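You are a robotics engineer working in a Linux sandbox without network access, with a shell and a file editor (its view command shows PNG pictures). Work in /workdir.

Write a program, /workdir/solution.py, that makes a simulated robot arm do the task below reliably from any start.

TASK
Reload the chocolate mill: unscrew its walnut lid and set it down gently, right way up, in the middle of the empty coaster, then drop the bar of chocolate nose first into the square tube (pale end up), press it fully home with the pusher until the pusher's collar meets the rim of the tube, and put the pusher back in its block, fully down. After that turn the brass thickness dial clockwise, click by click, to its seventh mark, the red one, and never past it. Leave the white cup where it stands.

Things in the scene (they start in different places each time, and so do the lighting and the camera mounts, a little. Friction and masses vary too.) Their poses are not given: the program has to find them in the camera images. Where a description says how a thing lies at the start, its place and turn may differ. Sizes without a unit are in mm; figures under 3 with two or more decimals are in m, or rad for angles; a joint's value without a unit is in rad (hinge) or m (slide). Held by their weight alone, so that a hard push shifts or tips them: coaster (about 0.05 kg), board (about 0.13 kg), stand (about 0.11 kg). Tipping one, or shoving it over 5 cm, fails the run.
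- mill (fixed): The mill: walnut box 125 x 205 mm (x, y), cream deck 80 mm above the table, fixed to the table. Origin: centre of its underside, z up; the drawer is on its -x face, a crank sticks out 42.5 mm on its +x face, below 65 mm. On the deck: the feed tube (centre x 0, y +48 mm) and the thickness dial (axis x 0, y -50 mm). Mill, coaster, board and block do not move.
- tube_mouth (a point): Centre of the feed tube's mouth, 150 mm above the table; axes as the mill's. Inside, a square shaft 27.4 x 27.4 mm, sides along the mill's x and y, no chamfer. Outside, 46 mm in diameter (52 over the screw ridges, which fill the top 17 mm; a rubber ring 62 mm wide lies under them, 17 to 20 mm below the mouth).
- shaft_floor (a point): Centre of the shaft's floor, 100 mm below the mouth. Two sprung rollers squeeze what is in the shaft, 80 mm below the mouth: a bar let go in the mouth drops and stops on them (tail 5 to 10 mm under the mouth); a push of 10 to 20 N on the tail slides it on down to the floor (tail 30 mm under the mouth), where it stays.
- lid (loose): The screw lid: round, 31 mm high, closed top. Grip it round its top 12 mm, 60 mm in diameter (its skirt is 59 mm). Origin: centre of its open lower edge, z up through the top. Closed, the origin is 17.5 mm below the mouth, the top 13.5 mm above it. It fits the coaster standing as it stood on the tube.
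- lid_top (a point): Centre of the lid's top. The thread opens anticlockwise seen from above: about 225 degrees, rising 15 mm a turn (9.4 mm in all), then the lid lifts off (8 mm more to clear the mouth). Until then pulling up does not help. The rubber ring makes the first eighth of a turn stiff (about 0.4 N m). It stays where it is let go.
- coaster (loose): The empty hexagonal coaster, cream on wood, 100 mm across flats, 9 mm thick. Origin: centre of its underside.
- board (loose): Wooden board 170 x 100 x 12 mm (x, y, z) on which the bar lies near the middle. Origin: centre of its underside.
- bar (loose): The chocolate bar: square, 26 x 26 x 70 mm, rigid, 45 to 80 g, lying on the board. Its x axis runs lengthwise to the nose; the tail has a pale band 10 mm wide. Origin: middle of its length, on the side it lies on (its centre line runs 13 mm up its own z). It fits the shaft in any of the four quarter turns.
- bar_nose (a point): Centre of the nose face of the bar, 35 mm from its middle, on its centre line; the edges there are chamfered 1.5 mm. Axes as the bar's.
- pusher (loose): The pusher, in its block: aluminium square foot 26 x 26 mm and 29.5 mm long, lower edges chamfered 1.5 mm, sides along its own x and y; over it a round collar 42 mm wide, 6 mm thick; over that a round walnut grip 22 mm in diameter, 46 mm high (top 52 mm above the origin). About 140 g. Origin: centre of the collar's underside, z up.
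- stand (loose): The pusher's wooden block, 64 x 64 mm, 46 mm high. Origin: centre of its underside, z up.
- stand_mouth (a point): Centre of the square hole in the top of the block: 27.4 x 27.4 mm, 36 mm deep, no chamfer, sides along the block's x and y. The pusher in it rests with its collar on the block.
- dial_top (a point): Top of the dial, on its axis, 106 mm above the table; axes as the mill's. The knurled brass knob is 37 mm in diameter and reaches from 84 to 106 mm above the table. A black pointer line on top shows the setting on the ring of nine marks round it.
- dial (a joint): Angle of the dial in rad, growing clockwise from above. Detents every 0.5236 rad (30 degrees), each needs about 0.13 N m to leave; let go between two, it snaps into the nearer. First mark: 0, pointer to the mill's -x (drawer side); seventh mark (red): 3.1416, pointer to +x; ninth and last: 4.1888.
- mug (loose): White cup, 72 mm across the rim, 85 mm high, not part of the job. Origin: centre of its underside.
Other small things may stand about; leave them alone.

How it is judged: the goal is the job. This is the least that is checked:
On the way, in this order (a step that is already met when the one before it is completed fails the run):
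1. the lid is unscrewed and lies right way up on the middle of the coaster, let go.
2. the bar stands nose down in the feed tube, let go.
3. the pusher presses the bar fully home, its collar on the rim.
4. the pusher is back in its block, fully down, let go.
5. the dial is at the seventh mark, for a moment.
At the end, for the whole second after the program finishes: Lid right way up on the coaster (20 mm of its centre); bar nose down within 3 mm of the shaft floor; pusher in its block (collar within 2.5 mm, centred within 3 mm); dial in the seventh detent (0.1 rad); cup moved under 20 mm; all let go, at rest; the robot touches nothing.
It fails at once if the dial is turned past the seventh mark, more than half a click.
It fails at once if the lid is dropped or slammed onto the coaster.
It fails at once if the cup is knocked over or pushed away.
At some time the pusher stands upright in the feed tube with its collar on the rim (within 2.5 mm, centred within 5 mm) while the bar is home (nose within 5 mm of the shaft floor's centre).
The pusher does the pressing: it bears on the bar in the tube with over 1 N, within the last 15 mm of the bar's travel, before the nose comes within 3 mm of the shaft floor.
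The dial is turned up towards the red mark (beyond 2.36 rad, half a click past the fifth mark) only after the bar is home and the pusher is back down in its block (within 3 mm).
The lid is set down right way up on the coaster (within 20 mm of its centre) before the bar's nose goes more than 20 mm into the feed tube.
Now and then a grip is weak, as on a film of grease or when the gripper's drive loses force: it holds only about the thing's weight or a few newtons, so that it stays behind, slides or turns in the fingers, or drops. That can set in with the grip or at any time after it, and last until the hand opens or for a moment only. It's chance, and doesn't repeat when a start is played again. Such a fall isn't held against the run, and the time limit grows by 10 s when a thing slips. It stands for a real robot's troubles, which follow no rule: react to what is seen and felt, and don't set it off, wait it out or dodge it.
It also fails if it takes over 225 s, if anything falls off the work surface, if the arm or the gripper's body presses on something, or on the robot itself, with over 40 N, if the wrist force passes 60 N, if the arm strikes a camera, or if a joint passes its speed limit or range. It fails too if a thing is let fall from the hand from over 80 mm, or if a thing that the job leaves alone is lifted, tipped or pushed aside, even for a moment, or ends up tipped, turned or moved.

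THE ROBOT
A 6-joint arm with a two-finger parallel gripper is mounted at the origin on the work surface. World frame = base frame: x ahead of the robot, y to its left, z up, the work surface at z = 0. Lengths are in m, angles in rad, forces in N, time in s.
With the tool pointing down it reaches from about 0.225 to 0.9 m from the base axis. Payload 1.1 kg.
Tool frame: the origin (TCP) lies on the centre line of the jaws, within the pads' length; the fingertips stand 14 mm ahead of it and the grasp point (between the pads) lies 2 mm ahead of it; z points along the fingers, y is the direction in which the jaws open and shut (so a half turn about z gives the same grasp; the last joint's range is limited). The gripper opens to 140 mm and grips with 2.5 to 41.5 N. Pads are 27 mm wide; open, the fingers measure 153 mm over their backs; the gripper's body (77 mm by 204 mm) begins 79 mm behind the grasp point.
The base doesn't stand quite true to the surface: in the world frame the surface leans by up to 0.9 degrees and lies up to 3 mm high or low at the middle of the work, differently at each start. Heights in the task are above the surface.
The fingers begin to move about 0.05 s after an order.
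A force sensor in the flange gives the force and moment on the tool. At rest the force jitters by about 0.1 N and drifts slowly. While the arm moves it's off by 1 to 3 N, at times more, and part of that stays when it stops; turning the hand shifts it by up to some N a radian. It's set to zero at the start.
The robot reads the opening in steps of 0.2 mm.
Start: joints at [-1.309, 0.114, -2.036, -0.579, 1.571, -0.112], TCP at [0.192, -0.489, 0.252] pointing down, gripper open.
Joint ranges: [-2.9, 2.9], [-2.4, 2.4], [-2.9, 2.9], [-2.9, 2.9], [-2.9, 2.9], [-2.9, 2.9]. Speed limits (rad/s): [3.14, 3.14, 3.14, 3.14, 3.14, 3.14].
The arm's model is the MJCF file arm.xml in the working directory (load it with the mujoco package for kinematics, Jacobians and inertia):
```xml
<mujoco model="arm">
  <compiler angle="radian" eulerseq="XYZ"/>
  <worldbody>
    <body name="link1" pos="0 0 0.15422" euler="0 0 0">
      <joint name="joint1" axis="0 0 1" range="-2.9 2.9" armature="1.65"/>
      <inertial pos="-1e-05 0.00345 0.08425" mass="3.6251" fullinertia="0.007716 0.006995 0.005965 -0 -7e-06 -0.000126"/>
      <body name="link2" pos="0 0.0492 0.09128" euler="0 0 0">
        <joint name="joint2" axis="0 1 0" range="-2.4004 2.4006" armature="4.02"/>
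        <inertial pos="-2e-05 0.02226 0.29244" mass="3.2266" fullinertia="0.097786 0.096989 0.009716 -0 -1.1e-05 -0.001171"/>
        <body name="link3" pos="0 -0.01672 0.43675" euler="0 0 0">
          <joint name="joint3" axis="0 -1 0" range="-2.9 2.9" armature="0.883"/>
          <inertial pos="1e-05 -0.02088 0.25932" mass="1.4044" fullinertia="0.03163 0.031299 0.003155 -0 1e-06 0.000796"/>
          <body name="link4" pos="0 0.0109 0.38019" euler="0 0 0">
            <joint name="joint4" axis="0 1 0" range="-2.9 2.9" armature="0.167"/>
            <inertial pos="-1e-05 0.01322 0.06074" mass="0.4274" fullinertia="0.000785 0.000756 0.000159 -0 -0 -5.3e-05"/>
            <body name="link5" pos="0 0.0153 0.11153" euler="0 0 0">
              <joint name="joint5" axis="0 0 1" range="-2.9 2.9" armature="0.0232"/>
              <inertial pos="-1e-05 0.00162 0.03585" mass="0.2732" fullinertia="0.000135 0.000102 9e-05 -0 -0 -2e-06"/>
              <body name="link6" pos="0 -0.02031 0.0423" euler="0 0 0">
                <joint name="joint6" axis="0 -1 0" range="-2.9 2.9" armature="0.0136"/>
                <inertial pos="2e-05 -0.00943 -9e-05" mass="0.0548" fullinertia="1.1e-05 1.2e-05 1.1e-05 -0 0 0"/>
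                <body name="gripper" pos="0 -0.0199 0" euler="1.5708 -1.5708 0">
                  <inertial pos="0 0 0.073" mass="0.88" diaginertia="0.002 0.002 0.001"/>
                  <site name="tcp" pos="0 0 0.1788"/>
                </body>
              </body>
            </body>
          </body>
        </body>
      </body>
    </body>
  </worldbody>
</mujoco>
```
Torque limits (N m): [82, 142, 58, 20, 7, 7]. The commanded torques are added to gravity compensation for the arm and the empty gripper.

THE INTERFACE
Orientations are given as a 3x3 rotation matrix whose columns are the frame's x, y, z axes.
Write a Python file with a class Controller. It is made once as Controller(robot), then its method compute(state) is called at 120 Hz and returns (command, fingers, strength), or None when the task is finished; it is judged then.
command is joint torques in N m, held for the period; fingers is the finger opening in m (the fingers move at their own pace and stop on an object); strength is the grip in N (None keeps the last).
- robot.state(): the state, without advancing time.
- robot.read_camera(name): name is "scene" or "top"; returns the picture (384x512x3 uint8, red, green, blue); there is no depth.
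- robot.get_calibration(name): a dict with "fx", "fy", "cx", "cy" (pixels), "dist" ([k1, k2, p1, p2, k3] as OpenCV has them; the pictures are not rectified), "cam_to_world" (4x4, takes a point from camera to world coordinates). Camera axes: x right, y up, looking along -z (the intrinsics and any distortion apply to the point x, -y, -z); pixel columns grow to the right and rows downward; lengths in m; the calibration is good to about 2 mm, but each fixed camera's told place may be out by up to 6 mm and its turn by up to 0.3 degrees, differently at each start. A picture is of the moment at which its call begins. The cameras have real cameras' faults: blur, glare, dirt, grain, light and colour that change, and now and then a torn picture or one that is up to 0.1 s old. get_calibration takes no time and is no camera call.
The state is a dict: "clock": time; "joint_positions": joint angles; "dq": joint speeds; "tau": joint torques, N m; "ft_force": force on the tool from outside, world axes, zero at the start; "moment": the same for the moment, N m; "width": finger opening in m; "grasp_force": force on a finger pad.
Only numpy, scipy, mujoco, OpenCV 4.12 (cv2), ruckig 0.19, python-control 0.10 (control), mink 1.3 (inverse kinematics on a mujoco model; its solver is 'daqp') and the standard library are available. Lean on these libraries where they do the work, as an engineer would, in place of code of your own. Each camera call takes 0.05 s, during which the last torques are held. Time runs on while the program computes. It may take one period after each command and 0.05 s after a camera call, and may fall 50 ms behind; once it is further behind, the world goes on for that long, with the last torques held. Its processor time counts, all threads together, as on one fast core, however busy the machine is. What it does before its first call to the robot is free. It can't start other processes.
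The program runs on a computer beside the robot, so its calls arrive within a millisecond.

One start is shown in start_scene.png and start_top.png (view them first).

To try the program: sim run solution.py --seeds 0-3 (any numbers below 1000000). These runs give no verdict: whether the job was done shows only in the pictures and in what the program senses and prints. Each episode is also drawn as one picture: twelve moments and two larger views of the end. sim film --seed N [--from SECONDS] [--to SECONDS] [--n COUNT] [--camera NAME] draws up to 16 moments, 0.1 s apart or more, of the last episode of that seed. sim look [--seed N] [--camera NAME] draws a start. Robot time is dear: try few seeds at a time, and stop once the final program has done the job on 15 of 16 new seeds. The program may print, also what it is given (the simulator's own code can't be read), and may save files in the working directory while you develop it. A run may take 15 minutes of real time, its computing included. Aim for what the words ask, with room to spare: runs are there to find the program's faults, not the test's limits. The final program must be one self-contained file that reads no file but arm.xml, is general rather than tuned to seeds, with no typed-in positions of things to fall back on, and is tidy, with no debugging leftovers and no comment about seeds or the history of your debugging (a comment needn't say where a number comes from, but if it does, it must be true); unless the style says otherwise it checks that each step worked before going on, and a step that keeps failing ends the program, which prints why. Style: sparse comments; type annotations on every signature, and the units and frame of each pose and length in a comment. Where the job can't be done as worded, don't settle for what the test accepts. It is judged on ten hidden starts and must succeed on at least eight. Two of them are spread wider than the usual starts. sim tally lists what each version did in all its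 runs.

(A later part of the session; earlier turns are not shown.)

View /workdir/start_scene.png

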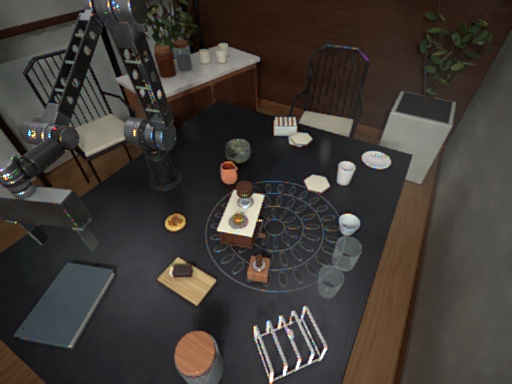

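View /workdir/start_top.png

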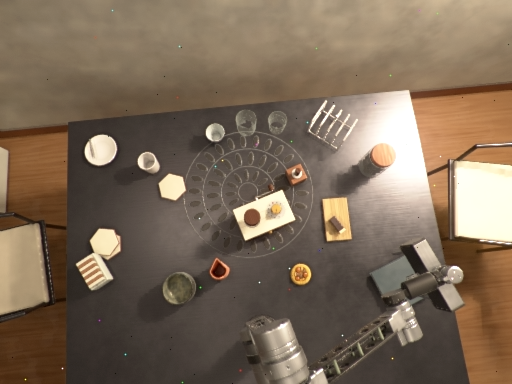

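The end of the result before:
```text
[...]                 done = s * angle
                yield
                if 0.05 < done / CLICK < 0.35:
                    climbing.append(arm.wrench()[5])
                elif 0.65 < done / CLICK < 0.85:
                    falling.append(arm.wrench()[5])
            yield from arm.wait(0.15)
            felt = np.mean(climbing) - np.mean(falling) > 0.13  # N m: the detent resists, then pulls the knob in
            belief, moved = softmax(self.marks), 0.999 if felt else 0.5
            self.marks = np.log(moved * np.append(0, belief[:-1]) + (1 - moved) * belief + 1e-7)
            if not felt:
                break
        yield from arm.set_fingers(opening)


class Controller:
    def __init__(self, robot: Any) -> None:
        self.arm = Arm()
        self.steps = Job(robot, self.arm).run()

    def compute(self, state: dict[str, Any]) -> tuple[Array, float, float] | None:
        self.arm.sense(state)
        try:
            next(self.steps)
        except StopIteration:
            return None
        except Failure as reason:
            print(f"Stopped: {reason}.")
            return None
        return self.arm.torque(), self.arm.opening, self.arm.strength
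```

```bash
cd /workdir && sim run solution.py --seeds 400-407 2>&1 | tee dev/final_a.txt; sim tally | tail -3; sim tally --help 2>&1 | head -20; ls dev/*.txt
```

```text
seed 400: ran (112.46 s, 2.38 s of it while the program computed)
  peaks (forces smoothed over 0.04 s; joint_speed as a share of its limit): {'wrist_N': 26.32, 'joint_speed': 0.74}
  printed:
    The lid is on the coaster, 3 mm from its middle.
    The bar's pale end shows in the tube.
    Poor grip (22 mm, 8 N); opening the fingers.
    The pusher's foot is 29.7 mm into the tube at 29 N.
    The pusher's foot is 29.5 mm into the block at 9 N.
    The dial looks to be on mark 4; all told it is on 4.
    The dial looks to be on mark 6; all told it is on 6.
    The dial looks to be on mark 7; all told it is on 7.
    Done: lid on the coaster, bar pressed home, pusher in its block, dial on the red mark.
seed 401: ran (112.3 s, 1.95 s of it while the program computed)
  peaks (forces smoothed over 0.04 s; joint_speed as a share of its limit): {'wrist_N': 27.26, 'joint_speed': 0.83}
  printed:
    The lid is on the coaster, 1 mm from its middle.
    The bar's pale end shows in the tube.
    The pusher's foot is 29.7 mm into the tube at 29 N.
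    The pusher's foot is 29.6 mm into the block at 9 N.
    The dial looks to be on mark 4; all told it is on 4.
    The dial looks to be on mark 6; all told it is on 6.
    The dial looks to be on mark 7; all told it is on 7.
    Done: lid on the coaster, bar pressed home, pusher in its block, dial on the red mark.
seed 402: ran (141.47 s, 4.49 s of it while the program computed)
  peaks (forces smoothed over 0.04 s; joint_speed as a share of its limit): {'wrist_N': 26.67, 'joint_speed': 0.83}
  printed:
    The lid is on the coaster, 3 mm from its middle.
    Setback in loading the bar: the hand met something on its way down.
    The bar's pale end shows in the tube.
    Poor grip (22 mm, 13 N); opening the fingers.
    The pusher's foot is 29.7 mm into the tube at 29 N.
    The pusher's foot is 29.4 mm into the block at 8 N.
    The dial looks to be on mark 2; all told it is on 2.
    The dial looks to be on mark 6; all told it is on 6.
    The dial looks to be on mark 7; all told it is on 7.
    Done: lid on the coaster, bar pressed home, pusher in its block, dial on the red mark.
seed 403: ran (115.08 s, 2.73 s of it while the program computed)
  peaks (forces smoothed over 0.04 s; joint_speed as a share of its limit): {'wrist_N': 27.31, 'joint_speed': 0.74}
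  printed:
    The lid is on the coaster, 1 mm from its middle.
    The bar's pale end shows in the tube.
    Poor grip (22 mm, 6 N); opening the fingers.
    The pusher's foot is 29.6 mm into the tube at 29 N.
    The pusher's foot is 29.4 mm into the block at 9 N.
    The dial looks to be on mark 3; all told it is on 3.
    The dial looks to be on mark 6; all told it is on 6.
    The dial looks to be on mark 7; all told it is on 7.
    Done: lid on the coaster, bar pressed home, pusher in its block, dial on the red mark.
seed 404: ran (110.14 s, 2.04 s of it while the program computed)
  peaks (forces smoothed over 0.04 s; joint_speed as a share of its limit): {'wrist_N': 26.85, 'joint_speed': 0.74}
  printed:
    The lid is on the coaster, 1 mm from its middle.
    The bar's pale end shows in the tube.
    The pusher's foot is 29.7 mm into the tube at 28 N.
    The pusher's foot is 29.5 mm into the block at 9 N.
    The dial looks to be on mark 4; all told it is on 4.
    The dial looks to be on mark 6; all told it is on 6.
    The dial looks to be on mark 7; all told it is on 7.
    Done: lid on the coaster, bar pressed home, pusher in its block, dial on the red mark.
seed 405: ran (113.62 s, 1.93 s of it while the program computed)
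  peaks (forces smoothed over 0.04 s; joint_speed as a share of its limit): {'wrist_N': 26.41, 'joint_speed': 0.83}
  printed:
    The lid is on the coaster, 2 mm from its middle.
    The bar's pale end shows in the tube.
    The pusher's foot is 29.7 mm into the tube at 29 N.
    The pusher's foot is 29.5 mm into the block at 8 N.
    The dial looks to be on mark 1; all told it is on 1.
    The dial looks to be on mark 6; all told it is on 6.
    The dial looks to be on mark 7; all told it is on 7.
    Done: lid on the coaster, bar pressed home, pusher in its block, dial on the red mark.
seed 406: ran (114.03 s, 1.85 s of it while the program computed)
  peaks (forces smoothed over 0.04 s; joint_speed as a share of its limit): {'wrist_N': 26.64, 'joint_speed': 0.83}
  printed:
    Poor grip (60 mm, 21 N); opening the fingers.
    The lid is on the coaster, 0 mm from its middle.
    The bar's pale end shows in the tube.
    The pusher's foot is 29.6 mm into the tube at 28 N.
    The pusher's foot is 29.5 mm into the block at 8 N.
    The dial looks to be on mark 2; all told it is on 2.
    The dial looks to be on mark 6; all told it is on 6.
    The dial looks to be on mark 7; all told it is on 7.
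    Done: lid on the coaster, bar pressed home, pusher in its block, dial on the red mark.
seed 407: ran (159.66 s, 4.06 s of it while the program computed)
  peaks (forces smoothed over 0.04 s; joint_speed as a share of its limit): {'wrist_N': 26.94, 'joint_speed': 0.75}
  printed:
    The lid is on the coaster, 1 mm from its middle.
    Setback in loading the bar: the bar does not sit in the fingers as gripped.
    Poor grip (26 mm, 6 N); opening the fingers.
    The bar's pale end shows in the tube.
    The pusher's foot is 29.6 mm into the tube at 29 N.
    The pusher's foot is 29.5 mm into the block at 8 N.
    The dial looks to be on mark 3; all told it is on 3.
    The dial looks to be on mark 6; all told it is on 6.
    The dial looks to be on mark 7; all told it is on 7.
    Done: lid on the coaster, bar pressed home, pusher in its block, dial on the red mark.
seed 400 drawn, picture: /workdir/pics/film_117_400.png
seed 401 drawn, picture: /workdir/pics/film_117_401.png
seed 402 drawn, picture: /workdir/pics/film_117_402.png
seed 403 drawn, picture: /workdir/pics/film_117_403.png
seed 404 drawn, picture: /workdir/pics/film_117_404.png
seed 405 drawn, picture: /workdir/pics/film_117_405.png
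seed 406 drawn, picture: /workdir/pics/film_117_406.png
seed 407 drawn, picture: /workdir/pics/film_117_407.png
8 run
version 7, dev/inj.py: 4 runs, on seeds 13-16; peak wrist force 27 N, highest fall 155 mm, largest shift of a thing to be left alone 1 mm
version 8, solution.py: 16 runs, on seeds 200-215; peak wrist force 28 N, highest fall 36 mm, largest shift of a thing to be left alone 4 mm
version 9, solution.py as it stands: 8 runs, on seeds 400-407; peak wrist force 27 N, highest fall 33 mm, largest shift of a thing to be left alone 0 mm
usage: sim tally [-h] [program]

positional arguments:
  program

options:
  -h, --help  show this help message and exit
dev/final_a.txt
```

View /workdir/pics/film_117_402.png

View /workdir/pics/film_117_407.png

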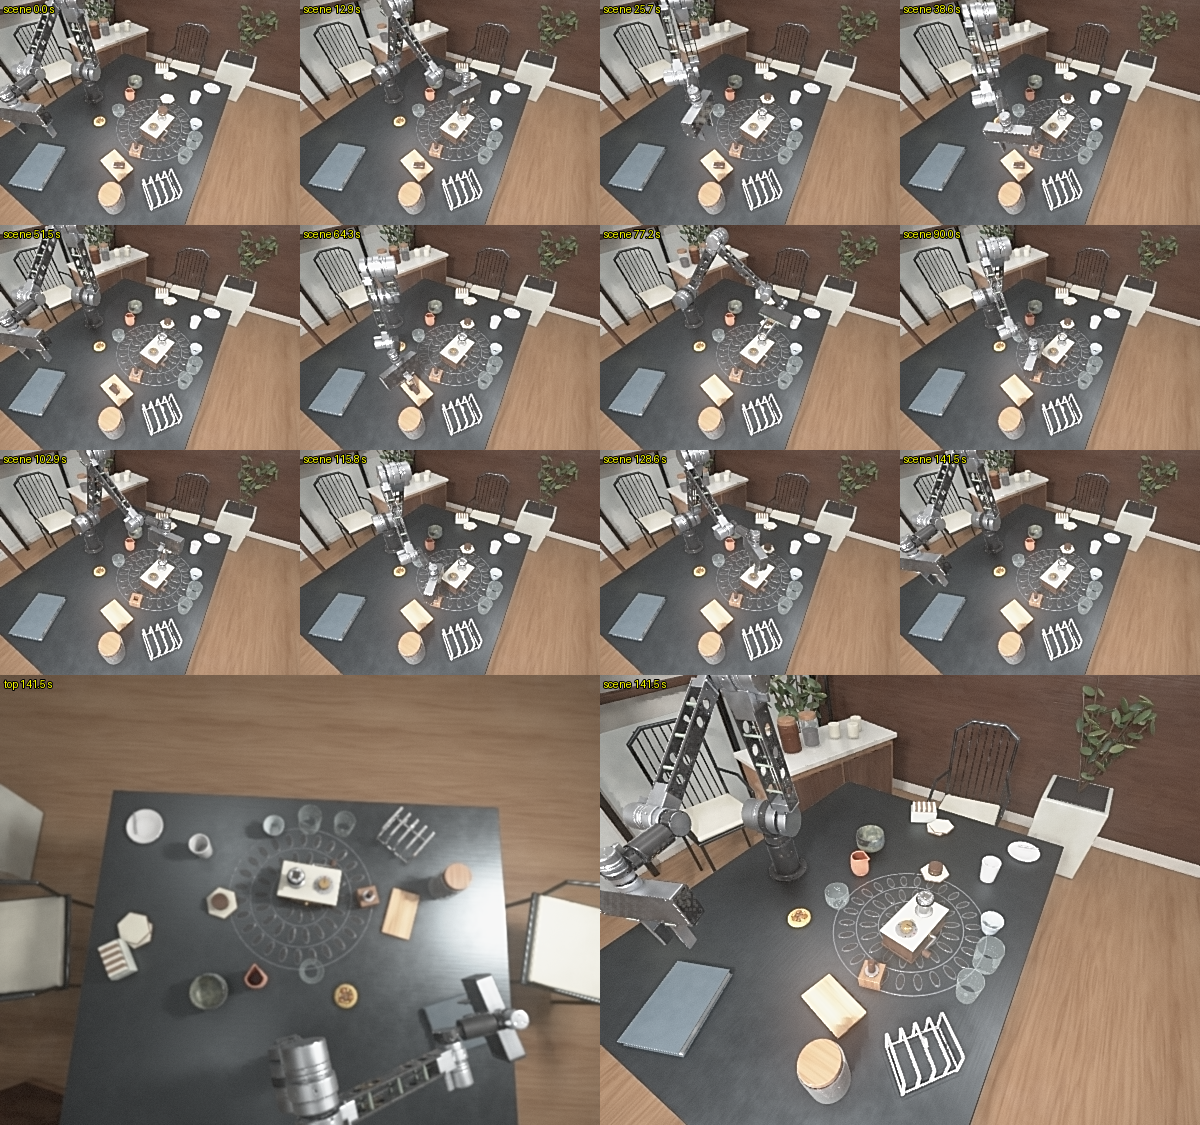

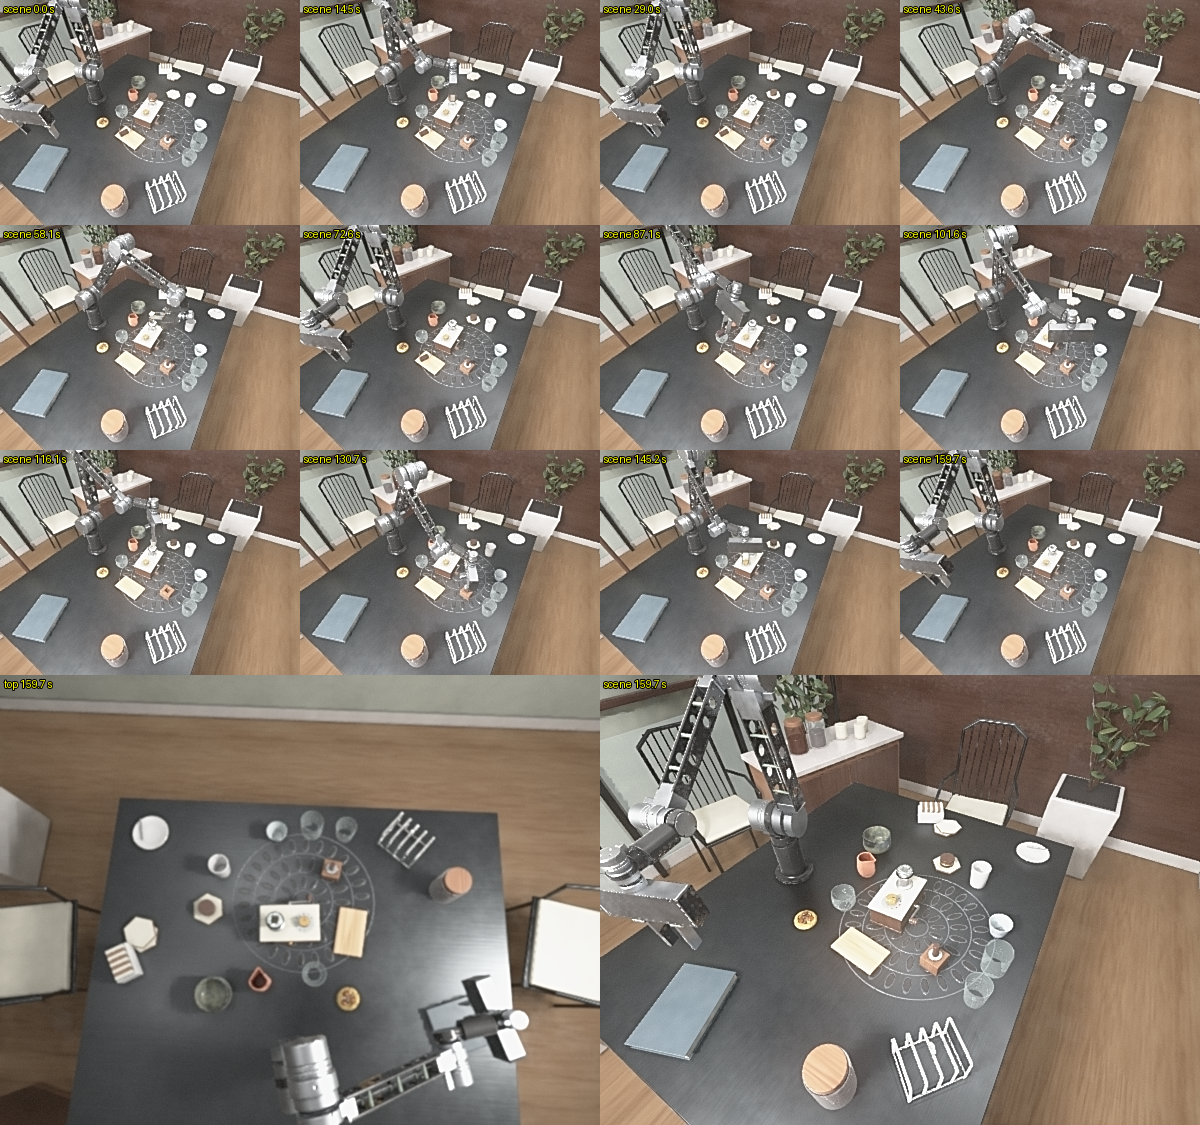

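```bash
cd /workdir && sim film --seed 402 --from 36 --to 48 --n 12 --camera scene; sim film --seed 402 --from 37 --to 43 --n 6 --camera top; sim film --seed 407 --from 36 --to 70 --n 16 --camera scene
```

```text
picture: /workdir/pics/part_3_402.png
picture: /workdir/pics/part_4_402.png
picture: /workdir/pics/part_5_407.png
```

View /workdir/pics/part_3_402.png

View /workdir/pics/part_4_402.png

View /workdir/pics/part_5_407.png

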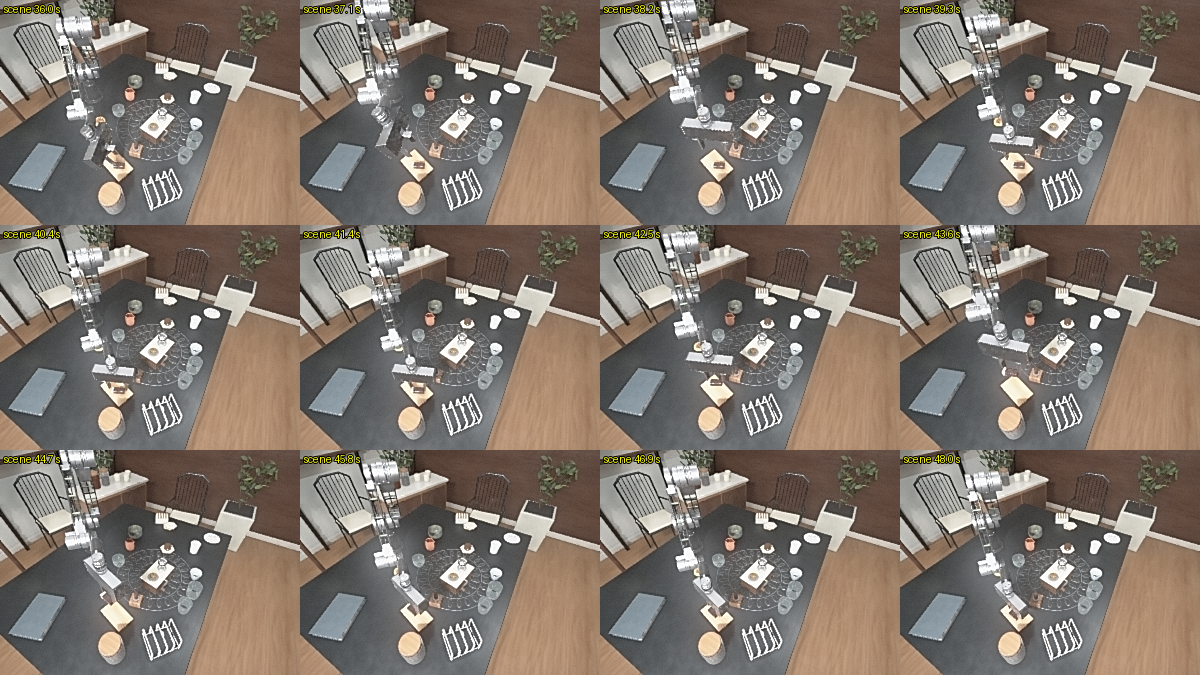

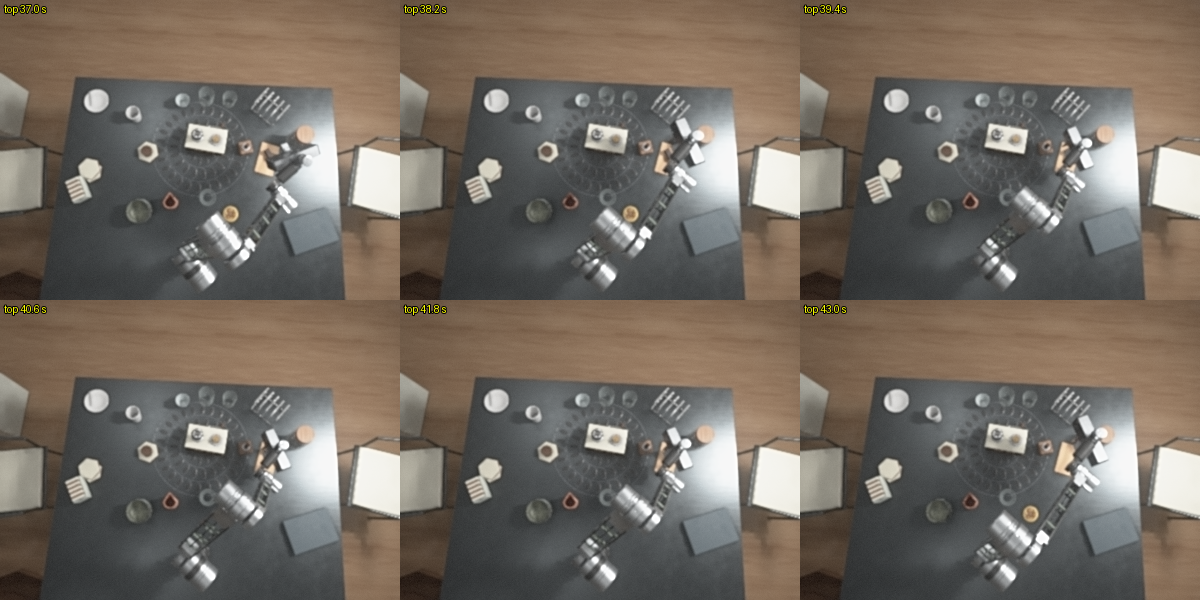

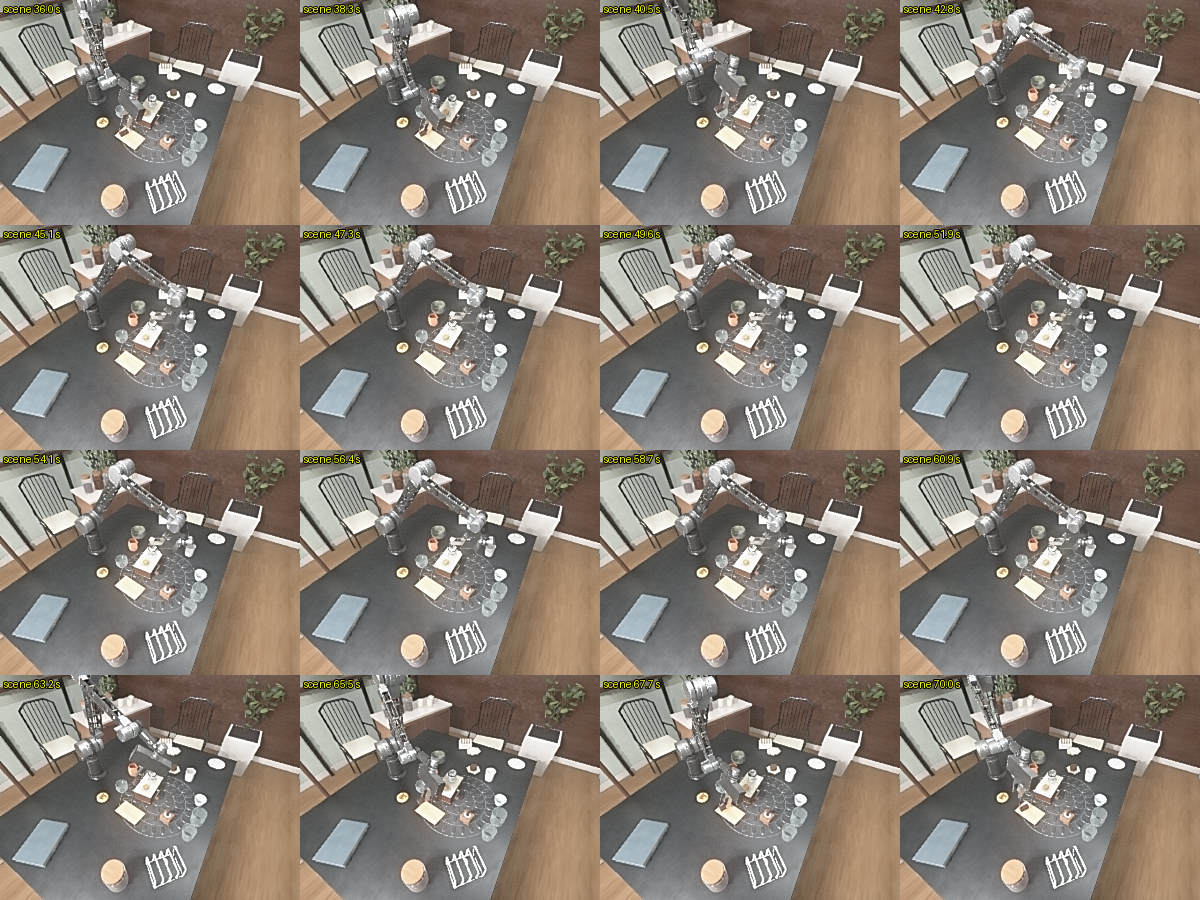

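```bash
cd /workdir && sim film --seed 402 --from 34.6 --to 36.1 --n 4 --camera scene; sim film --seed 402 --from 34.6 --to 36.1 --n 4 --camera top; sim film --seed 407 --from 46 --to 47 --n 1 --camera scene;  sim film --seed 407 --from 37 --to 47 --n 4 --camera top
```

```text
picture: /workdir/pics/part_6_402.png
picture: /workdir/pics/part_7_402.png
picture: /workdir/pics/part_8_407.png
picture: /workdir/pics/part_9_407.png
```

View /workdir/pics/part_6_402.png

View /workdir/pics/part_7_402.png

View /workdir/pics/part_8_407.png

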